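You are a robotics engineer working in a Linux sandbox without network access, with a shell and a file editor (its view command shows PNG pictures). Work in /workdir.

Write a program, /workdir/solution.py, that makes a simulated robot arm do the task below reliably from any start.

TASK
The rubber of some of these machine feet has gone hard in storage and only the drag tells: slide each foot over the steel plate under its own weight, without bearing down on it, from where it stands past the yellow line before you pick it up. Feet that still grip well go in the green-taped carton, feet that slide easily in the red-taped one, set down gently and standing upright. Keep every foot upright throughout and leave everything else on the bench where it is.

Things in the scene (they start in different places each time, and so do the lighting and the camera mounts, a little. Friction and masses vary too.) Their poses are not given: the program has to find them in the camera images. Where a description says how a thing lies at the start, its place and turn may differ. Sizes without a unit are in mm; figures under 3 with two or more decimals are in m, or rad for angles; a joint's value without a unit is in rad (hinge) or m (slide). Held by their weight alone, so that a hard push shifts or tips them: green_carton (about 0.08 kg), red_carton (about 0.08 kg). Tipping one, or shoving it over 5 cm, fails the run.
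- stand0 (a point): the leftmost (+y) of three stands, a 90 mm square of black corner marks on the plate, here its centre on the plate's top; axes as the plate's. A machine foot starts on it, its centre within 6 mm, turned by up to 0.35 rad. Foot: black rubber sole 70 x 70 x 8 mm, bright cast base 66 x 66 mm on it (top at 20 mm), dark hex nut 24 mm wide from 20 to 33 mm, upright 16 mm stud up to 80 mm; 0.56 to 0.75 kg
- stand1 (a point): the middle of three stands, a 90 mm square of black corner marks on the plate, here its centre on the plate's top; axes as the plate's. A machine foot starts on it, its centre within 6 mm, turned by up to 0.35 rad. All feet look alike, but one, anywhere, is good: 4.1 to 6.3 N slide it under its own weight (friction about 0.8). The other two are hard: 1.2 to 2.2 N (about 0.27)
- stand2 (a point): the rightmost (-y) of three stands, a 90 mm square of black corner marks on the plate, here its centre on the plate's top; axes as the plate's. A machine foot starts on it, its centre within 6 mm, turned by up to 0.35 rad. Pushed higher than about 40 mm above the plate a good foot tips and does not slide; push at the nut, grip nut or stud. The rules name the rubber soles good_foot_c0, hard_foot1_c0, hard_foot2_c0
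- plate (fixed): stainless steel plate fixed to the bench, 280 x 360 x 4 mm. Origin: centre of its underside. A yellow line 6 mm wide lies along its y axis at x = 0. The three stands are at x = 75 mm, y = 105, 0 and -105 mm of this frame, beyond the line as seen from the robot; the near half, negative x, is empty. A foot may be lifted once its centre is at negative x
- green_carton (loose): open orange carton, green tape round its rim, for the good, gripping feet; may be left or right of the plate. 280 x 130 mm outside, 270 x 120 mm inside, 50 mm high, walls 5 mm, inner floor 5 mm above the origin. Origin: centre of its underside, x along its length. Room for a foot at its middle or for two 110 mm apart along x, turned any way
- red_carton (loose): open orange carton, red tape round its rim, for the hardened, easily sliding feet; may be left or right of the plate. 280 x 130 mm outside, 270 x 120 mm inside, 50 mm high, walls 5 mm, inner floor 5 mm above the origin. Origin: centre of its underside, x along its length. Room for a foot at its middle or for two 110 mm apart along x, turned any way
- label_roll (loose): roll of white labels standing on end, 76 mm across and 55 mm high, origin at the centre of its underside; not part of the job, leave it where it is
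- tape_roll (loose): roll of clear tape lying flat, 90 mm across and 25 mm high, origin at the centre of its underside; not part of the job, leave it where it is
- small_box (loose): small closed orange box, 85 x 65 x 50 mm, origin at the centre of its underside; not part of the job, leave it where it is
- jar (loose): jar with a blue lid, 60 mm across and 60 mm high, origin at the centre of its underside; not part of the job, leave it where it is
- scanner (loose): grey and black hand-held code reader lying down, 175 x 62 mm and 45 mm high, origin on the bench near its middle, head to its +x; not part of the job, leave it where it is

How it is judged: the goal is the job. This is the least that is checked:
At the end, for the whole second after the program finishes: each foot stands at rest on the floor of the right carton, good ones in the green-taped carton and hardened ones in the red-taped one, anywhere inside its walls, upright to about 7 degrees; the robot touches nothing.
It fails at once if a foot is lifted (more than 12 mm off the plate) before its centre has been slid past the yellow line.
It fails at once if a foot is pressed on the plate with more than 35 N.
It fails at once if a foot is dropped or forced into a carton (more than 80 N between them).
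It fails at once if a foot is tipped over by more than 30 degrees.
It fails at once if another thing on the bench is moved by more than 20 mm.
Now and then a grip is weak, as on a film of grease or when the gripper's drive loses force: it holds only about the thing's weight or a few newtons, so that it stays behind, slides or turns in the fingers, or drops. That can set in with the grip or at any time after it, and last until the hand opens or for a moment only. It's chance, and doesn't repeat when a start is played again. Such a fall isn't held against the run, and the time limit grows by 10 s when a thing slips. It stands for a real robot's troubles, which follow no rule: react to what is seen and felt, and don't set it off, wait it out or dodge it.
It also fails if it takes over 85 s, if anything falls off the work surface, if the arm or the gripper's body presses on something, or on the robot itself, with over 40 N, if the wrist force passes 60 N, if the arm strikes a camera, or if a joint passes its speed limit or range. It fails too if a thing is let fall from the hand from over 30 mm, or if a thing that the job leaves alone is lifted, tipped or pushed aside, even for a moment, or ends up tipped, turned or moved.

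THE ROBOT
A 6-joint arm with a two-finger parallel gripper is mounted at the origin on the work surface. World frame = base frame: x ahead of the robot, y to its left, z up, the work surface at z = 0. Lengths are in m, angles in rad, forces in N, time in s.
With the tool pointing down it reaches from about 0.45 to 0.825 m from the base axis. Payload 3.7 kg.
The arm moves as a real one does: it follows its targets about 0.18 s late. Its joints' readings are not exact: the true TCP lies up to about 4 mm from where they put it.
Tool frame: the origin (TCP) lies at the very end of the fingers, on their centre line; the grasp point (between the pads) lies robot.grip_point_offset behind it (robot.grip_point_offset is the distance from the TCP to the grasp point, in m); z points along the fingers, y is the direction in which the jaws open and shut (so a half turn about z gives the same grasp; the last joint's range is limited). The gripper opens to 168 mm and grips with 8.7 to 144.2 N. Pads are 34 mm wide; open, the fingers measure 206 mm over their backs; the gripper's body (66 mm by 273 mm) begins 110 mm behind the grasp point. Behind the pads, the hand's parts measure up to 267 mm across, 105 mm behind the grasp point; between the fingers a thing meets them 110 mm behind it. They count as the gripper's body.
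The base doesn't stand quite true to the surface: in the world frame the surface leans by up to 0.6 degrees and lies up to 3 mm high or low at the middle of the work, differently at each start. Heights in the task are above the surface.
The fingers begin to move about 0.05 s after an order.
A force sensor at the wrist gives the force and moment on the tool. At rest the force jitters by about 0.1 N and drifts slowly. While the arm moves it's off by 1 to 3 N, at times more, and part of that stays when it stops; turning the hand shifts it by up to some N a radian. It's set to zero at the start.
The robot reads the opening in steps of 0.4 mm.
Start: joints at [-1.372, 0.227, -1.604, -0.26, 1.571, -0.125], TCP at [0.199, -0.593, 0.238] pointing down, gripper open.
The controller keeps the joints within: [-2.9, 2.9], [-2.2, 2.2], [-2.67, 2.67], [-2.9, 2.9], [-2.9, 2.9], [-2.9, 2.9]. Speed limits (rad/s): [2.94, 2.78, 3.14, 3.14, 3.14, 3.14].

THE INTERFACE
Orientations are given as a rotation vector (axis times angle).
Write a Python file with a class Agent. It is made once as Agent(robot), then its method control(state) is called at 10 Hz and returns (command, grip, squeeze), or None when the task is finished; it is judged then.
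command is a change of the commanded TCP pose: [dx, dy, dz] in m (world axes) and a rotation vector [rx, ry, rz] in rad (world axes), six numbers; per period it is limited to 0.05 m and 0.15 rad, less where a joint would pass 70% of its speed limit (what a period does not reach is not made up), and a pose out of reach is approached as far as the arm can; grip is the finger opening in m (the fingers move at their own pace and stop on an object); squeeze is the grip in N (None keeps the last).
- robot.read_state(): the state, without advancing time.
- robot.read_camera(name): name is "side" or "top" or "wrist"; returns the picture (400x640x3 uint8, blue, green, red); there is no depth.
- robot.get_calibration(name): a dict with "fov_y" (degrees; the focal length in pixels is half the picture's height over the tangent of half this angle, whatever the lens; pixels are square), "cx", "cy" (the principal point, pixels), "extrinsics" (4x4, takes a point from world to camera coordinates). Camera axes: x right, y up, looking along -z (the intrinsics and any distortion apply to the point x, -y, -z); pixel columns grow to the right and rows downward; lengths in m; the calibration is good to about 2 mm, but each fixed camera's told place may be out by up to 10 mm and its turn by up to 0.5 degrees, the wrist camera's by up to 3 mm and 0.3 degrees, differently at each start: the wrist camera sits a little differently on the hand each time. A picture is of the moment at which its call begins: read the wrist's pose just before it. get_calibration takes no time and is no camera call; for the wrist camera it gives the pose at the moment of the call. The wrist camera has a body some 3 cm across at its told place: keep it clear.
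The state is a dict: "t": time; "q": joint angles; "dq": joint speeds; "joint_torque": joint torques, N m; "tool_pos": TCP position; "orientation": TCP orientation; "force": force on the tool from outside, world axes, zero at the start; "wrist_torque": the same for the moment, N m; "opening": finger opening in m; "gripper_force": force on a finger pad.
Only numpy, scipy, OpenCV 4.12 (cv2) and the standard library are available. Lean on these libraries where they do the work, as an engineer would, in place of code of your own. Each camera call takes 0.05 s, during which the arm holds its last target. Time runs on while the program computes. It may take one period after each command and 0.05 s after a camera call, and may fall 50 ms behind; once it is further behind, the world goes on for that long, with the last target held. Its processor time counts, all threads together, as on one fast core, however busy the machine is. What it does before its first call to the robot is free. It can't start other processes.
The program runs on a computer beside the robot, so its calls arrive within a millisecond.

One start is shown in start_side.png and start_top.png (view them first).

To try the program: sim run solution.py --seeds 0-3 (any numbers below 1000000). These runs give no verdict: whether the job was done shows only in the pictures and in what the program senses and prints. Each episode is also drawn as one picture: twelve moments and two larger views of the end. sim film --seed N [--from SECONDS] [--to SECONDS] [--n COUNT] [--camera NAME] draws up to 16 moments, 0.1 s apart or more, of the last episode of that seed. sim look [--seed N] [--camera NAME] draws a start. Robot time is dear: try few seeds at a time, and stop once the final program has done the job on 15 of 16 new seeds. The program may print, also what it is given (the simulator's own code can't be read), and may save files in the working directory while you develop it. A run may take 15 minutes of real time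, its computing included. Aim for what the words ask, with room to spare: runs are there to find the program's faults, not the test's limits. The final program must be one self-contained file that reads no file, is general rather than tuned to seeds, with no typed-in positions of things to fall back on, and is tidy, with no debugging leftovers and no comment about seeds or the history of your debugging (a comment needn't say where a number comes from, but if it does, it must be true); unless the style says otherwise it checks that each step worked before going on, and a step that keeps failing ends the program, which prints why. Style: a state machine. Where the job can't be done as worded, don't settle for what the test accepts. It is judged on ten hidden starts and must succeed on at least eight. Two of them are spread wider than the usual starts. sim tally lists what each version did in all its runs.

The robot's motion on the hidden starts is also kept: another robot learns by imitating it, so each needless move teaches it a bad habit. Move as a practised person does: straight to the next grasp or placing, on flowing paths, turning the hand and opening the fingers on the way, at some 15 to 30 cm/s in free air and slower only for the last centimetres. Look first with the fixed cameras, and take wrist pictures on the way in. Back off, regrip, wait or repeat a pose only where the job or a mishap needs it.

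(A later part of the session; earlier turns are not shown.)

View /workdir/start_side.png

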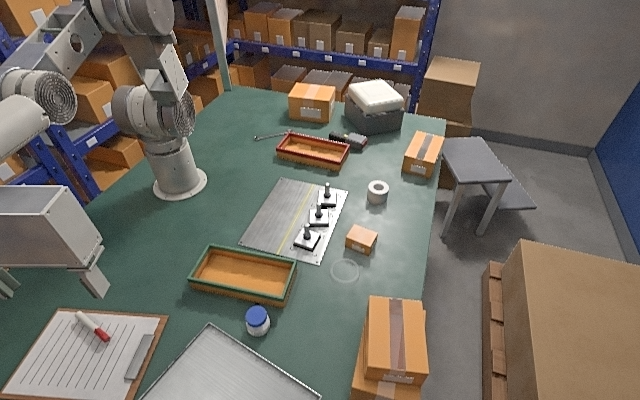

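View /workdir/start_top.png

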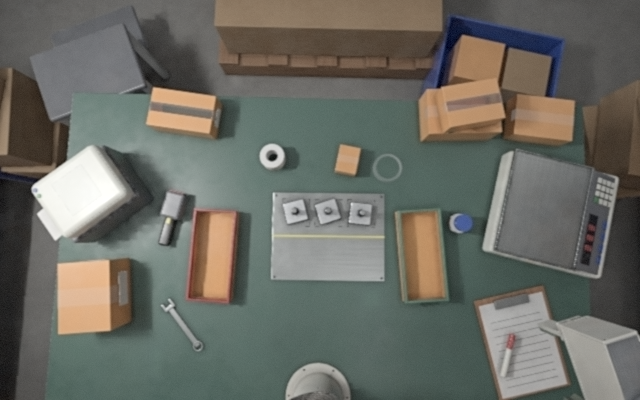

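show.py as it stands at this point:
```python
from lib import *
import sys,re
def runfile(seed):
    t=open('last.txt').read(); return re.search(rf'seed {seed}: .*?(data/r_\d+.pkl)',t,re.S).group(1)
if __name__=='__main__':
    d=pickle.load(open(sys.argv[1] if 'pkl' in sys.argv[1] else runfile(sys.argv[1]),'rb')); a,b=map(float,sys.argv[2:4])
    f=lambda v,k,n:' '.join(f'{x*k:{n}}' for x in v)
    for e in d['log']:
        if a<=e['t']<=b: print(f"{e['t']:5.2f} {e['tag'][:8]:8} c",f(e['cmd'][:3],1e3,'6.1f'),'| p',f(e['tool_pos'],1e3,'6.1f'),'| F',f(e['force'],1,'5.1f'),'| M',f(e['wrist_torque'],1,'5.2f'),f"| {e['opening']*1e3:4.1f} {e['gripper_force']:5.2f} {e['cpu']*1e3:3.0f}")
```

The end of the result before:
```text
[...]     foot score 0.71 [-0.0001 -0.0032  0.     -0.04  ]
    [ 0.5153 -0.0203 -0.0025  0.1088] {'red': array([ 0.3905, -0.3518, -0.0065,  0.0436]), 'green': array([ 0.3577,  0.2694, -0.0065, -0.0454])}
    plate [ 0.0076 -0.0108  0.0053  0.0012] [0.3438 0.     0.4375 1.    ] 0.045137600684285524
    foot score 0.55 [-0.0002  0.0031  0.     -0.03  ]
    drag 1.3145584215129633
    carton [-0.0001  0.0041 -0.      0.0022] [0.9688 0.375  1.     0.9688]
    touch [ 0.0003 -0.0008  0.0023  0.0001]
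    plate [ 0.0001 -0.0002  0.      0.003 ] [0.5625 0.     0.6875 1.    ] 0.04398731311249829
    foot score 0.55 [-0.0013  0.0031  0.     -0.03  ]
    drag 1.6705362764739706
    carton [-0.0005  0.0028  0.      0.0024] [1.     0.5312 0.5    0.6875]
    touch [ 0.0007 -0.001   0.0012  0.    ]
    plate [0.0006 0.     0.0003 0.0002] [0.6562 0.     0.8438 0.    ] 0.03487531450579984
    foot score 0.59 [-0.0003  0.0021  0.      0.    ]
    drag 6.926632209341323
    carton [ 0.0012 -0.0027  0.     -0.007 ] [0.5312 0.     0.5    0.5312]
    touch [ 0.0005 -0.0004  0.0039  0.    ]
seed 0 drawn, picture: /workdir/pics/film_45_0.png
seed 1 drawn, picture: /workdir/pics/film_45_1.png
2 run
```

```bash
cd /workdir; python3 show.py 0 2.5 21
```

View /workdir/pics/film_45_0.png

```text
 2.59 APPROACH c  490.3 -153.0  115.9 | p  473.1 -180.3  137.1 | F   0.8  -0.3   0.0 | M  0.07 -0.07 -0.00 | 53.9  0.00  15
 2.74 DESCEND  c  493.0 -147.6  109.8 | p  482.5 -164.4  126.5 | F   1.7   0.9  -1.9 | M  0.08 -0.03  0.00 | 53.9  0.00  39
 2.89 DESCEND  c  493.2 -144.6  102.5 | p  488.6 -156.2  119.3 | F   1.6  -1.4   0.1 | M  0.02 -0.04  0.00 | 53.9  0.00   0
 2.99 DESCEND  c  491.8 -143.7   93.5 | p  491.4 -152.1  114.8 | F   1.5  -1.6   0.4 | M -0.01 -0.07  0.01 | 53.9  0.00   0
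 3.09 DESCEND  c  489.8 -143.7   81.8 | p  492.9 -148.2  108.5 | F   1.9   0.7   0.7 | M  0.03 -0.06 -0.00 | 53.9  0.00   0
 3.19 DESCEND  c  488.7 -143.7   68.2 | p  492.6 -145.8  100.2 | F   1.5  -1.1   0.7 | M  0.04 -0.05  0.00 | 53.9  0.00   0
 3.29 DESCEND  c  488.6 -143.7   55.5 | p  491.5 -145.0   90.3 | F   1.4  -0.9   0.2 | M -0.02  0.00 -0.00 | 53.9  0.00   0
 3.39 DESCEND  c  488.6 -143.7   44.8 | p  490.4 -144.5   78.5 | F   0.5  -1.2   0.6 | M -0.01  0.00  0.00 | 53.9  0.00   0
 3.49 SLIDE    c  487.7 -143.6   36.9 | p  489.5 -144.1   65.4 | F   1.3  -0.1  -0.8 | M -0.01 -0.01  0.00 | 53.9  0.00   0
 3.59 SLIDE    c  485.1 -143.4   32.5 | p  488.6 -143.8   53.1 | F   1.3  -0.4  -0.7 | M -0.01 -0.05  0.00 | 53.9  0.00   1
 3.69 SLIDE    c  480.8 -142.9   30.4 | p  487.5 -143.5   43.0 | F   1.5  -1.4  -0.7 | M -0.03 -0.05 -0.00 | 53.9  0.00   0
 3.79 SLIDE    c  474.7 -142.2   29.7 | p  485.5 -143.2   36.1 | F   1.8  -1.4  -0.8 | M -0.03 -0.08 -0.00 | 53.9  0.00   0
 3.89 SLIDE    c  467.7 -141.4   29.7 | p  482.5 -143.0   32.7 | F   2.1  -0.8  -1.1 | M -0.02 -0.08  0.01 | 53.9  0.00   0
 3.99 SLIDE    c  460.8 -140.6   29.7 | p  477.8 -142.7   31.2 | F   1.5  -0.2   0.2 | M -0.02 -0.06  0.00 | 53.9  0.00   0
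 4.09 SLIDE    c  453.8 -139.9   29.7 | p  471.9 -142.3   30.9 | F   4.3  -1.8  -0.4 | M -0.23 -0.57  0.01 | 53.9  0.91   0
 4.19 SLIDE    c  446.9 -139.1   29.7 | p  465.5 -141.8   31.3 | F   4.1  -2.1  -2.3 | M -0.14 -0.59  0.02 | 53.9  1.11   0
 4.29 SLIDE    c  439.9 -138.3   29.7 | p  458.7 -141.1   31.3 | F   3.6  -1.3  -2.1 | M -0.16 -0.64  0.03 | 53.9  1.19   0
 4.39 SLIDE    c  432.9 -137.6   29.7 | p  451.9 -140.4   31.2 | F   3.8  -0.9  -1.2 | M -0.16 -0.82  0.04 | 53.9  1.43   0
 4.49 SLIDE    c  426.0 -136.8   29.7 | p  445.0 -139.6   31.2 | F   5.2  -1.0  -0.2 | M -0.19 -1.01  0.05 | 53.9  1.67   1
 4.59 SLIDE    c  419.0 -136.0   29.7 | p  438.1 -138.8   31.1 | F   5.7  -1.6   0.3 | M -0.21 -1.14  0.03 | 53.9  1.90   0
 4.69 SLIDE    c  412.1 -135.2   29.7 | p  431.2 -138.1   31.1 | F   5.5  -2.3   2.1 | M -0.25 -1.32  0.04 | 54.2  2.11   0
 4.79 SLIDE    c  405.1 -134.5   29.7 | p  424.2 -137.3   31.1 | F   5.9  -1.8   2.1 | M -0.27 -1.43  0.04 | 54.2  2.33   1
 4.89 SLIDE    c  398.3 -133.7   29.7 | p  417.3 -136.5   31.1 | F   6.8  -1.7   3.4 | M -0.28 -1.55  0.06 | 54.2  2.50   0
 4.99 SLIDE    c  392.6 -133.1   29.7 | p  410.3 -135.8   31.1 | F   7.4  -1.8   3.5 | M -0.30 -1.54  0.04 | 54.2  2.50   0
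 5.09 SLIDE    c  388.5 -132.6   29.7 | p  403.5 -135.0   31.1 | F   6.0  -1.6   2.4 | M -0.28 -1.51  0.04 | 54.2  2.46   0
 5.19 SLIDE    c  386.2 -132.4   29.7 | p  397.3 -134.3   31.1 | F   5.7  -2.9   3.3 | M -0.30 -1.49  0.02 | 54.2  2.45   0
 5.29 SLIDE    c  385.5 -132.3   29.7 | p  392.3 -133.8   31.1 | F   6.7  -2.0   3.4 | M -0.29 -1.54  0.04 | 54.2  2.53   1
 5.39 GRIP     c  385.5 -132.3   29.7 | p  389.0 -133.4   31.1 | F   6.5  -1.3   4.0 | M -0.31 -1.66  0.04 | 54.2  2.70   0
 5.49 GRIP     c  385.5 -132.3   29.7 | p  387.2 -133.3   31.1 | F   6.7  -3.5   4.7 | M -0.68 -1.55 -0.00 | 50.9  2.76   0
 5.59 GRIP     c  385.5 -132.3   29.7 | p  386.6 -133.2   31.2 | F   6.4  -3.5   5.4 | M -0.78 -1.58 -0.01 | 37.0  2.89   0
 5.69 GRIP     c  385.5 -132.3   29.7 | p  386.4 -133.2   31.2 | F   1.5  -0.9  12.7 | M -0.23 -0.54 -0.01 | 22.4 46.38   0
 5.79 GRIP     c  385.5 -132.3   29.7 | p  386.3 -133.2   31.2 | F   4.9  -2.7   9.5 | M -0.48 -1.11 -0.01 | 22.1 45.00   0
 5.89 GRIP     c  385.5 -132.3   29.7 | p  386.3 -133.2   31.2 | F   5.1  -2.6   9.0 | M -0.52 -1.20 -0.01 | 22.1 45.00   0
 5.99 CARRY    c  385.5 -132.3   31.4 | p  386.3 -133.2   31.2 | F   5.3  -2.4   8.9 | M -0.53 -1.21 -0.01 | 22.1 45.00   1
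 6.09 CARRY    c  385.5 -132.3   36.7 | p  386.3 -133.2   31.3 | F   6.6  -3.2   2.7 | M -0.70 -1.50 -0.01 | 22.1 44.98   0
 6.19 CARRY    c  385.8 -130.0   44.3 | p  385.3 -132.7   31.3 | F   4.9  -3.3  -0.8 | M -0.61 -1.10 -0.00 | 22.1 44.97   0
 6.29 CARRY    c  386.6 -122.6   52.8 | p  382.7 -131.2   32.4 | F   0.4  -1.2  -8.1 | M  0.03  0.05  0.01 | 22.1 44.97   0
 6.39 CARRY    c  387.9 -109.9   60.4 | p  382.2 -130.1   37.9 | F   1.0  -2.3  -7.8 | M -0.21 -0.01  0.00 | 21.7 44.96   0
 6.49 CARRY    c  389.9  -91.7   65.3 | p  383.5 -126.3   46.2 | F   0.2  -2.5  -7.8 | M -0.29 -0.02 -0.00 | 21.7 44.96   0
 6.59 CARRY    c  392.2  -70.4   68.7 | p  385.2 -117.5   54.7 | F   0.7  -3.2  -7.1 | M -0.30 -0.01  0.00 | 21.7 44.96   1
 6.69 CARRY    c  394.5  -48.8   71.8 | p  387.6 -103.5   61.7 | F   3.4  -2.1  -5.7 | M -0.21  0.02  0.01 | 21.7 44.96   0
 6.79 CARRY    c  396.8  -27.1   74.9 | p  390.5  -85.3   66.9 | F   1.2  -2.2  -6.6 | M -0.14 -0.03 -0.01 | 21.7 44.96   0
 6.89 CARRY    c  399.1   -5.5   78.1 | p  392.6  -64.4   70.2 | F   1.5  -1.6  -4.5 | M -0.07 -0.08 -0.00 | 21.7 44.96   0
 6.99 CARRY    c  401.5   16.2   81.2 | p  394.0  -42.7   72.6 | F   1.3  -1.0  -6.6 | M -0.00  0.05  0.01 | 21.7 44.96   0
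 7.09 CARRY    c  403.8   37.8   84.4 | p  396.2  -21.2   75.7 | F   0.3   0.1  -5.8 | M -0.01  0.01 -0.00 | 21.7 44.96   0
 7.19 CARRY    c  406.2   59.5   87.2 | p  398.6    0.3   78.9 | F   0.8   0.1  -5.6 | M  0.00 -0.01 -0.00 | 21.7 44.96   0
 7.29 CARRY    c  408.7   81.2   89.5 | p  401.0   21.8   82.0 | F  -0.1  -1.0  -7.6 | M -0.03  0.00 -0.00 | 21.7 44.96   0
 7.39 CARRY    c  411.5  102.9   91.0 | p  403.7   43.3   85.5 | F   0.2   0.3  -4.5 | M  0.01  0.00 -0.00 | 21.7 44.96   0
 7.49 CARRY    c  414.4  124.6   91.7 | p  406.4   64.9   88.5 | F   0.4   0.5  -5.0 | M  0.00  0.01 -0.00 | 21.7 44.96   0
 7.59 CARRY    c  417.5  146.4   91.9 | p  409.1   86.5   90.5 | F   0.7  -0.2  -7.0 | M -0.01  0.04  0.01 | 21.7 44.96   0
 7.69 CARRY    c  420.6  168.2   92.0 | p  411.9  108.1   91.7 | F  -0.3   0.1  -6.0 | M -0.01  0.01  0.00 | 21.7 44.96   1
 7.79 CARRY    c  423.7  190.0   92.1 | p  414.7  129.7   92.2 | F   0.8   0.4  -6.1 | M -0.01 -0.00  0.00 | 21.7 44.96   0
 7.89 CARRY    c  426.8  211.8   92.2 | p  417.4  151.3   92.2 | F   1.5   0.7  -6.2 | M -0.01  0.01  0.00 | 21.7 44.96   0
 7.99 CARRY    c  429.9  233.5   92.3 | p  420.4  173.0   92.3 | F  -1.1  -1.2  -7.2 | M -0.01  0.02 -0.00 | 21.7 44.96   0
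 8.09 CARRY    c  433.1  255.3   92.4 | p  423.8  194.7   92.6 | F   0.4   0.3  -5.9 | M -0.01 -0.02  0.00 | 21.7 44.96   0
 8.19 CARRY    c  436.2  277.1   92.5 | p  427.0  216.4   92.7 | F   0.4   0.7  -6.4 | M -0.02  0.01 -0.00 | 21.7 44.96   1
 8.29 CARRY    c  438.9  296.4   92.6 | p  430.2  238.1   92.8 | F   1.8  -0.5  -7.3 | M -0.02 -0.00 -0.01 | 21.7 44.96   0
 8.39 SET_DOWN c  441.0  310.6   90.9 | p  433.3  259.7   92.8 | F   0.8  -0.2  -5.6 | M  0.05 -0.00 -0.00 | 21.7 44.96  14
 8.54 SET_DOWN c  442.2  319.3   85.7 | p  436.5  286.8   92.1 | F   0.6   1.1  -7.4 | M  0.17  0.04  0.01 | 21.7 44.96   0
 8.64 SET_DOWN c  442.7  322.6   76.9 | p  438.8  299.5   91.8 | F   1.0  -1.1  -5.4 | M  0.10 -0.07 -0.00 | 21.7 44.97   0
 8.74 SET_DOWN c  442.7  322.9   65.6 | p  441.4  310.6   89.5 | F   2.0   1.2  -4.9 | M  0.19 -0.07 -0.01 | 21.7 44.97   0
 8.84 SET_DOWN c  442.7  322.9   54.6 | p  442.3  317.7   82.7 | F   0.4   1.3  -6.0 | M  0.19 -0.01  0.00 | 21.7 44.97   0
 8.94 SET_DOWN c  442.7  322.9   46.4 | p  443.0  320.7   73.2 | F  -0.4  -0.2  -6.5 | M  0.08  0.00 -0.01 | 21.7 44.96   0
 9.04 SET_DOWN c  442.7  322.9   41.2 | p  443.4  321.5   62.8 | F   0.5  -0.3  -6.1 | M  0.03 -0.02 -0.00 | 21.7 44.96   0
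 9.14 SET_DOWN c  442.7  322.9   38.3 | p  443.0  321.4   52.8 | F   1.4  -0.2  -7.0 | M -0.02 -0.00  0.01 | 21.7 44.96   0
 9.24 SET_DOWN c  442.7  322.9   36.4 | p  442.7  321.4   45.6 | F   0.7  -0.0  -7.9 | M -0.03  0.01  0.00 | 21.7 44.96   0
 9.34 SET_DOWN c  442.7  322.9   34.9 | p  442.8  321.8   41.5 | F   1.3   0.1  -7.3 | M -0.01 -0.00 -0.00 | 21.7 44.96   0
 9.44 SET_DOWN c  442.7  322.9   33.5 | p  443.1  322.2   39.3 | F   0.3   0.0  -6.3 | M -0.01  0.02  0.00 | 21.7 44.96   0
 9.54 SET_DOWN c  442.7  322.9   32.1 | p  443.3  322.4   37.7 | F   1.0  -0.4  -7.2 | M -0.04  0.01  0.00 | 21.7 44.96   0
 9.64 SET_DOWN c  442.7  322.9   30.7 | p  443.2  322.5   36.1 | F   1.3  -0.9  -6.4 | M -0.04  0.02 -0.01 | 21.7 44.96   0
 9.74 RELEASE  c  442.7  322.9   34.7 | p  443.3  322.7   34.7 | F  -2.5  -1.3   2.8 | M -0.26  0.58 -0.00 | 22.1 44.97   0
 9.84 RELEASE  c  442.7  322.9   34.7 | p  444.2  323.2   34.6 | F  -3.7  -2.9  17.7 | M -0.70  1.16 -0.00 | 22.1 45.02   0
 9.94 RELEASE  c  442.7  322.9   34.7 | p  443.7  323.0   34.7 | F   0.4  -0.3  -0.4 | M -0.04  0.03 -0.01 | 25.4  0.00   0
10.04 APPROACH c  442.7  322.9   37.5 | p  443.1  322.7   35.2 | F   0.3  -0.2  -0.0 | M -0.03  0.02 -0.01 | 38.9  0.00   1
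10.14 APPROACH c  442.7  322.9   45.7 | p  442.9  322.5   35.6 | F   1.0   0.3  -0.2 | M -0.00 -0.02 -0.00 | 51.2  0.00   0
10.24 APPROACH c  442.7  322.9   59.5 | p  441.9  322.0   36.4 | F   0.2   0.2  -0.8 | M -0.02 -0.01 -0.01 | 53.9  0.00   0
10.34 APPROACH c  442.7  322.9   78.7 | p  441.4  321.8   41.1 | F   0.4  -0.7  -2.3 | M -0.02  0.01 -0.00 | 53.9  0.00   0
10.44 APPROACH c  443.1  321.3   99.5 | p  441.7  321.9   51.6 | F   0.2   1.2  -1.4 | M  0.00 -0.01 -0.00 | 53.9  0.00   0
10.54 APPROACH c  444.7  314.9  116.2 | p  442.1  322.1   67.4 | F   2.1  -0.8  -0.5 | M -0.00 -0.01 -0.01 | 53.9  0.00   0
10.64 APPROACH c  448.0  302.0  127.6 | p  442.9  322.0   86.9 | F   1.3  -1.6  -0.1 | M  0.08  0.01 -0.01 | 53.9  0.00   0
10.74 APPROACH c  453.0  282.5  133.7 | p  444.5  318.8  106.1 | F   1.1   0.2   1.4 | M  0.16  0.05  0.01 | 53.9  0.00   0
10.84 APPROACH c  459.2  258.1  135.7 | p  447.0  310.1  121.2 | F  -0.0   0.6   0.1 | M  0.17  0.06  0.00 | 53.9  0.00   0
10.94 APPROACH c  465.9  231.9  136.3 | p  451.7  295.4  131.7 | F   1.2   0.5   0.9 | M  0.17  0.04  0.01 | 53.9  0.00   0
11.04 APPROACH c  472.5  205.8  136.9 | p  457.2  274.7  136.9 | F   1.5  -0.3   1.4 | M  0.08  0.03 -0.00 | 53.9  0.00   0
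11.14 APPROACH c  479.2  179.6  137.5 | p  463.3  250.2  138.8 | F  -0.8   0.1   0.5 | M  0.02  0.03  0.00 | 53.9  0.00   1
11.24 APPROACH c  485.8  153.6  138.0 | p  469.9  224.4  139.6 | F   0.6   0.6  -0.1 | M -0.01  0.02 -0.01 | 53.9  0.00   0
11.34 APPROACH c  492.0  129.5  137.4 | p  476.6  198.2  140.3 | F   0.4  -0.0  -0.5 | M  0.00  0.02  0.01 | 53.9  0.00   0
11.44 APPROACH c  497.1  109.2  134.6 | p  483.3  172.2  140.9 | F   0.9  -2.1  -2.2 | M -0.06  0.00 -0.00 | 53.9  0.00   0
11.54 APPROACH c  501.3   92.7  129.7 | p  489.5  147.1  140.7 | F   1.4  -2.4  -1.6 | M -0.08 -0.02  0.00 | 53.9  0.00   0
11.64 APPROACH c  504.6   79.8  122.7 | p  495.2  124.6  139.5 | F   1.4  -2.3   2.5 | M -0.12 -0.02  0.01 | 53.9  0.00   0
11.74 APPROACH c  507.2   69.7  115.3 | p  500.3  105.5  136.6 | F   2.0  -3.7   0.8 | M -0.13 -0.03 -0.00 | 53.9  0.00   0
11.84 DESCEND  c  509.3   62.0  108.0 | p  504.1   90.0  130.9 | F   0.9  -2.4   0.9 | M -0.14 -0.03  0.00 | 53.9  0.00  38
11.99 DESCEND  c  510.8   57.1   99.1 | p  506.6   73.9  119.4 | F   1.2  -1.3  -1.0 | M -0.08  0.01 -0.00 | 53.9  0.00   0
12.09 DESCEND  c  511.5   55.1   88.8 | p  508.5   67.3  113.4 | F   1.8  -0.5   0.2 | M -0.04 -0.01 -0.00 | 53.9  0.00   0
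12.19 DESCEND  c  511.9   54.8   76.3 | p  510.5   61.5  106.2 | F   1.5  -1.6   0.5 | M -0.07 -0.04  0.01 | 53.9  0.00   0
12.29 DESCEND  c  512.0   54.9   62.9 | p  511.6   57.5   96.7 | F   1.4  -0.7  -0.0 | M -0.08 -0.03  0.01 | 53.9  0.00   0
12.39 DESCEND  c  512.0   54.9   51.1 | p  512.4   55.8   85.6 | F   0.4  -0.3  -0.6 | M -0.05 -0.01  0.00 | 53.9  0.00   0
12.49 DESCEND  c  512.0   54.9   41.8 | p  512.5   55.3   73.0 | F   0.8   0.7   0.0 | M -0.02 -0.05  0.02 | 53.9  0.00   0
12.59 SLIDE    c  511.1   55.0   35.7 | p  512.1   55.3   60.2 | F   0.8   0.1  -0.4 | M -0.02 -0.02  0.01 | 53.9  0.00   0
12.69 SLIDE    c  508.5   55.3   32.5 | p  511.6   55.3   49.0 | F   0.9  -0.9  -0.7 | M -0.01 -0.04  0.01 | 53.9  0.00   0
12.79 SLIDE    c  504.1   55.8   31.1 | p  510.7   55.3   40.5 | F   1.1  -0.2  -1.2 | M -0.01 -0.07  0.00 | 53.9  0.00   0
12.89 SLIDE    c  498.0   56.5   30.8 | p  508.9   55.4   35.4 | F   1.2  -1.0  -0.8 | M -0.03 -0.06 -0.00 | 53.9  0.00   0
12.99 SLIDE    c  491.1   57.3   30.8 | p  506.1   55.5   33.2 | F   1.7  -1.4  -0.2 | M -0.04 -0.08  0.01 | 53.9  0.00   0
13.09 SLIDE    c  484.1   58.0   30.8 | p  501.2   55.6   32.1 | F   1.9  -0.3  -0.5 | M -0.01 -0.05  0.01 | 53.9  0.00   0
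13.19 SLIDE    c  477.2   58.8   30.8 | p  495.4   55.9   32.1 | F   7.0  -0.5  -2.6 | M -0.09 -1.67  0.07 | 53.9  3.01   0
13.29 SLIDE    c  470.2   59.6   30.8 | p  489.0   56.5   32.4 | F   2.2  -1.0  -1.4 | M -0.04 -0.19  0.01 | 53.9  0.33   0
13.39 SLIDE    c  463.3   60.4   30.8 | p  482.1   57.5   32.4 | F   2.7  -0.9  -0.3 | M -0.05 -0.27  0.00 | 53.9  0.48   1
13.49 SLIDE    c  456.3   61.1   30.8 | p  475.3   58.4   32.3 | F   1.6  -0.4   0.6 | M -0.08 -0.36  0.01 | 53.9  0.58   0
13.59 SLIDE    c  449.3   61.9   30.8 | p  468.4   59.3   32.2 | F   3.0  -1.0   0.7 | M -0.09 -0.42  0.01 | 53.9  0.63   0
13.69 SLIDE    c  442.4   62.7   30.8 | p  461.2   60.1   32.0 | F   2.8  -0.3   1.2 | M -0.08 -0.40  0.01 | 53.9  0.61   0
13.79 SLIDE    c  435.4   63.5   30.8 | p  454.2   60.9   31.9 | F   1.9  -1.7   1.8 | M -0.07 -0.41  0.00 | 53.9  0.62   1
13.89 SLIDE    c  428.5   64.3   30.8 | p  447.2   61.7   31.9 | F   2.4  -0.8   1.1 | M -0.07 -0.40  0.00 | 53.9  0.62   0
13.99 SLIDE    c  421.6   65.0   30.8 | p  440.2   62.5   31.8 | F   1.9  -0.6   2.4 | M -0.07 -0.41  0.02 | 53.9  0.62   1
14.09 SLIDE    c  415.7   65.7   30.8 | p  433.2   63.3   31.8 | F   1.6  -0.5   1.9 | M -0.07 -0.39  0.01 | 53.9  0.61   0
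14.19 SLIDE    c  411.6   66.2   30.8 | p  426.3   64.0   31.8 | F   2.2  -1.0   1.2 | M -0.08 -0.38  0.01 | 53.9  0.60   0
14.29 SLIDE    c  409.1   66.4   30.8 | p  420.1   64.7   31.9 | F   2.2  -0.4   1.1 | M -0.06 -0.31  0.01 | 53.9  0.55   0
14.39 SLIDE    c  408.4   66.5   30.8 | p  415.0   65.3   31.9 | F   2.0  -1.2   0.5 | M -0.06 -0.27 -0.00 | 53.9  0.50   0
14.49 GRIP     c  408.4   66.5   30.8 | p  411.6   65.7   31.9 | F   2.0  -0.6   0.7 | M -0.07 -0.27  0.00 | 53.9  0.50   0
14.59 GRIP     c  408.4   66.5   30.8 | p  409.8   65.9   31.9 | F   2.5  -1.1   0.3 | M -0.16 -0.37  0.00 | 50.5  0.66   0
14.69 GRIP     c  408.4   66.5   30.8 | p  409.1   65.9   31.8 | F   2.4  -1.0   0.8 | M -0.14 -0.34 -0.01 | 37.0  0.57   0
14.79 GRIP     c  408.4   66.5   30.8 | p  408.6   66.0   31.6 | F  -2.3   1.0   6.0 | M  0.32  0.59  0.01 | 22.4 45.84   0
14.89 GRIP     c  408.4   66.5   30.8 | p  408.6   66.0   31.7 | F   2.5  -1.0   1.0 | M -0.12 -0.39 -0.00 | 22.1 45.00   0
14.99 GRIP     c  408.4   66.5   30.8 | p  408.5   66.0   31.7 | F   2.7  -0.7   0.7 | M -0.06 -0.40  0.01 | 22.1 44.99   0
15.09 CARRY    c  408.4   66.5   32.6 | p  408.5   66.0   31.7 | F   2.3  -0.7   0.4 | M -0.04 -0.36 -0.00 | 22.1 44.99   0
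15.19 CARRY    c  408.4   66.5   37.8 | p  408.4   66.0   31.7 | F   2.3  -0.5  -2.4 | M -0.04 -0.25  0.01 | 22.1 44.99   0
15.29 CARRY    c  408.1   64.2   45.4 | p  407.2   66.0   31.8 | F   1.8  -0.5  -6.2 | M -0.03 -0.13  0.01 | 22.1 44.98   1
15.39 CARRY    c  407.3   56.8   53.9 | p  405.6   66.1   34.0 | F   0.8  -1.1  -7.3 | M  0.01  0.08  0.00 | 22.1 44.98   0
15.49 CARRY    c  405.8   44.1   61.5 | p  406.1   65.2   40.4 | F   0.9   0.3  -5.7 | M  0.16 -0.07 -0.01 | 22.1 44.98   0
15.59 CARRY    c  403.8   25.9   66.3 | p  406.4   60.8   48.6 | F   1.8   0.3  -5.8 | M  0.22 -0.05  0.02 | 22.1 44.98   0
15.69 CARRY    c  401.4    4.6   69.5 | p  406.1   51.5   56.9 | F   1.6   0.8  -6.6 | M  0.25  0.05  0.00 | 22.1 44.98   0
15.79 CARRY    c  398.9  -17.0   72.6 | p  406.2   37.0   64.6 | F   2.9   1.4  -5.1 | M  0.20 -0.08  0.01 | 22.1 44.98   1
15.89 CARRY    c  396.4  -38.7   75.6 | p  404.6   18.3   69.4 | F   2.1   0.3  -6.1 | M  0.10  0.00  0.01 | 22.1 44.98   0
15.99 CARRY    c  394.0  -60.3   78.6 | p  402.0   -2.5   72.6 | F   0.2  -0.2  -5.1 | M  0.04  0.03 -0.00 | 22.1 44.98   0
16.09 CARRY    c  391.5  -82.0   81.7 | p  399.5  -24.0   75.5 | F   2.3   0.2  -5.1 | M -0.00 -0.06  0.01 | 22.1 44.98   0
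16.19 CARRY    c  389.1 -103.6   84.7 | p  396.1  -45.3   77.8 | F   1.4  -0.5  -6.8 | M  0.01  0.07 -0.00 | 22.1 44.98   0
16.29 CARRY    c  386.9 -125.2   87.6 | p  393.5  -66.9   80.7 | F   1.6  -1.7  -5.8 | M  0.01  0.01  0.00 | 22.1 44.98   0
16.39 CARRY    c  385.9 -146.9   90.0 | p  391.2  -88.5   83.8 | F  -0.7  -1.8  -5.4 | M  0.01  0.01 -0.00 | 22.1 44.98   0
16.49 CARRY    c  386.5 -168.5   91.7 | p  389.0 -110.2   86.9 | F   0.4   0.3  -6.0 | M  0.03  0.05  0.01 | 22.1 44.98   0
16.59 CARRY    c  388.9 -190.1   92.6 | p  387.9 -132.0   90.3 | F  -0.7  -0.3  -6.3 | M  0.03  0.07  0.01 | 22.1 44.98   0
16.69 CARRY    c  392.7 -211.7   92.8 | p  387.7 -153.7   92.8 | F  -1.5   1.0  -5.5 | M  0.01  0.10  0.01 | 22.1 44.98   0
16.79 CARRY    c  397.0 -233.2   92.8 | p  388.9 -175.3   94.2 | F   0.2   0.2  -5.8 | M  0.02  0.08  0.01 | 22.1 44.98   0
16.89 CARRY    c  401.3 -254.8   92.8 | p  391.2 -196.6   94.6 | F   1.7  -0.4  -5.4 | M  0.02  0.04 -0.00 | 22.1 44.98   0
16.99 CARRY    c  405.7 -276.4   92.8 | p  394.5 -217.8   94.5 | F   0.7  -0.5  -5.7 | M  0.03  0.02 -0.01 | 22.1 44.98   0
17.09 CARRY    c  410.0 -297.9   92.7 | p  398.6 -239.3   94.4 | F   0.9  -0.3  -5.1 | M  0.04  0.02  0.00 | 22.1 44.98   0
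17.19 CARRY    c  414.3 -319.4   92.7 | p  403.2 -261.1   94.7 | F   1.0  -0.5  -5.8 | M  0.02 -0.01  0.00 | 22.1 44.98   1
17.29 SET_DOWN c  418.1 -338.0   91.0 | p  407.5 -282.6   94.6 | F  -0.3   0.3  -6.0 | M  0.03  0.01  0.01 | 22.1 44.98  14
17.44 SET_DOWN c  420.7 -351.3   85.7 | p  412.7 -311.0   93.8 | F  -0.0  -1.4  -7.7 | M -0.10  0.03 -0.02 | 22.1 44.98   0
17.54 SET_DOWN c  422.3 -359.2   76.9 | p  416.0 -326.2   93.3 | F   0.6   1.3  -6.6 | M  0.05  0.02  0.01 | 22.1 44.98   0
17.64 SET_DOWN c  422.8 -361.8   65.6 | p  419.1 -340.9   90.6 | F   1.8  -0.2  -5.4 | M -0.15 -0.05 -0.01 | 22.1 44.98   0
17.74 SET_DOWN c  422.8 -361.8   54.6 | p  421.1 -351.9   83.9 | F  -0.4  -1.7  -4.8 | M -0.20 -0.03 -0.00 | 22.1 44.98   0
17.84 SET_DOWN c  422.8 -361.8   46.4 | p  422.1 -358.0   74.1 | F   1.1  -0.7  -5.2 | M -0.16 -0.03  0.00 | 22.1 44.98   0
17.94 SET_DOWN c  422.8 -361.8   41.2 | p  422.7 -360.6   63.7 | F   0.6   0.1  -5.3 | M -0.08 -0.02  0.01 | 22.1 44.98   0
18.04 SET_DOWN c  422.8 -361.8   38.3 | p  423.1 -361.4   54.4 | F   0.7  -0.2  -6.0 | M -0.00 -0.05  0.01 | 22.1 44.98   0
18.14 SET_DOWN c  422.8 -361.8   36.4 | p  423.0 -361.5   47.0 | F  -0.4  -0.2  -6.6 | M  0.02  0.00  0.01 | 22.1 44.98   0
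18.24 SET_DOWN c  422.8 -361.8   34.9 | p  423.0 -361.8   42.2 | F  -0.5  -0.8  -6.9 | M  0.02  0.02  0.00 | 22.1 44.98   0
18.34 SET_DOWN c  422.8 -361.8   33.5 | p  423.1 -362.2   39.6 | F   0.5  -0.6  -5.8 | M -0.00 -0.01  0.00 | 22.1 44.98   1
18.44 SET_DOWN c  422.8 -361.8   32.1 | p  423.2 -362.5   37.9 | F   0.2  -0.0  -5.4 | M  0.02 -0.01 -0.01 | 22.1 44.98   0
18.54 SET_DOWN c  422.8 -361.8   30.7 | p  423.2 -362.6   36.2 | F   0.5  -0.0  -5.1 | M  0.03 -0.01 -0.00 | 22.1 44.98   0
18.64 SET_DOWN c  422.8 -361.8   29.3 | p  423.1 -362.5   34.5 | F   0.1   0.3  -5.8 | M  0.03 -0.00 -0.00 | 22.1 44.98   0
18.74 SET_DOWN c  422.8 -361.8   27.9 | p  423.0 -362.4   32.9 | F   0.1  -0.2  -5.5 | M  0.03  0.00  0.00 | 22.1 44.98   0
18.84 SET_DOWN c  422.8 -361.8   26.5 | p  423.0 -362.3   31.3 | F   0.2   0.3  -6.1 | M  0.02 -0.01 -0.01 | 22.1 44.98   0
18.94 RELEASE  c  422.8 -361.8   30.2 | p  423.2 -362.6   30.2 | F  -0.3   1.1   5.7 | M  0.39  0.27  0.01 | 22.1 45.00   0
19.04 RELEASE  c  422.8 -361.8   30.2 | p  423.9 -363.4   30.1 | F  -2.2   2.2  16.8 | M  0.77  0.69  0.00 | 22.1 45.01   0
19.14 RELEASE  c  422.8 -361.8   30.2 | p  423.6 -362.9   30.1 | F   0.1  -0.0  -0.9 | M  0.07  0.03  0.01 | 25.4  0.00   0
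19.24 APPROACH c  422.8 -361.8   33.0 | p  423.1 -362.4   30.5 | F   0.1   0.4  -0.0 | M  0.01 -0.00  0.00 | 38.9  0.00   0
19.34 APPROACH c  422.8 -361.8   41.2 | p  423.0 -362.3   30.9 | F   0.3  -0.2  -0.8 | M  0.00  0.00  0.01 | 51.6  0.00   0
19.44 APPROACH c  422.8 -361.8   55.0 | p  422.3 -361.5   31.8 | F   0.4   0.2  -1.5 | M  0.02  0.00 -0.00 | 53.9  0.00   1
19.54 APPROACH c  422.8 -361.8   74.2 | p  421.8 -361.0   36.4 | F   0.6  -0.1  -1.5 | M  0.02 -0.01  0.01 | 53.9  0.00   0
19.64 APPROACH c  423.2 -360.2   95.0 | p  422.1 -361.3   47.0 | F   0.3   0.8  -1.5 | M  0.01 -0.02  0.01 | 53.9  0.00   0
19.74 APPROACH c  424.7 -353.8  111.8 | p  422.4 -361.6   62.8 | F  -0.5  -0.3  -1.2 | M  0.01 -0.01  0.01 | 53.9  0.00   0
19.84 APPROACH c  427.8 -340.8  123.5 | p  422.8 -361.7   82.3 | F  -0.9  -1.9  -1.4 | M -0.08  0.03  0.00 | 53.9  0.00   0
19.94 APPROACH c  432.3 -321.2  129.9 | p  424.1 -358.8  101.6 | F  -0.4  -2.2   0.5 | M -0.15  0.04  0.01 | 53.9  0.00   0
20.04 APPROACH c  438.1 -296.7  132.3 | p  426.5 -350.1  116.8 | F  -0.8  -1.8   0.0 | M -0.12  0.07  0.00 | 53.9  0.00   0
20.14 APPROACH c  444.3 -270.4  133.4 | p  430.8 -335.7  127.7 | F   0.8  -3.1   1.0 | M -0.16  0.03  0.00 | 53.9  0.00   0
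20.24 APPROACH c  450.4 -244.2  134.4 | p  435.8 -314.7  133.0 | F  -0.6  -1.5   0.2 | M -0.09  0.03 -0.01 | 53.9  0.00   1
20.34 APPROACH c  456.6 -217.9  135.5 | p  441.5 -290.1  135.4 | F   0.4  -1.2  -0.4 | M -0.04  0.03 -0.01 | 53.9  0.00   0
20.44 APPROACH c  462.7 -191.6  136.5 | p  447.7 -264.1  136.8 | F   0.2   0.9   0.8 | M  0.02  0.01 -0.01 | 53.9  0.00   0
20.54 APPROACH c  468.9 -165.4  137.5 | p  453.9 -237.8  137.9 | F   0.5   0.1   0.4 | M  0.02  0.01 -0.01 | 53.9  0.00   0
20.64 APPROACH c  474.9 -139.7  138.2 | p  460.2 -211.5  139.0 | F   1.2  -1.2  -0.7 | M  0.01  0.00 -0.00 | 53.9  0.00   0
20.74 APPROACH c  480.3 -116.6  137.4 | p  466.4 -185.3  140.0 | F  -1.1  -0.6  -2.1 | M  0.02  0.01 -0.00 | 53.9  0.00   0
20.84 APPROACH c  484.9  -97.2  134.3 | p  472.7 -159.4  140.9 | F   0.4   0.2   0.3 | M  0.05  0.01 -0.00 | 53.9  0.00   0
20.94 APPROACH c  488.5  -81.6  128.9 | p  478.3 -134.9  140.8 | F  -0.3  -1.0   0.2 | M  0.10 -0.01 -0.00 | 53.9  0.00   0
```

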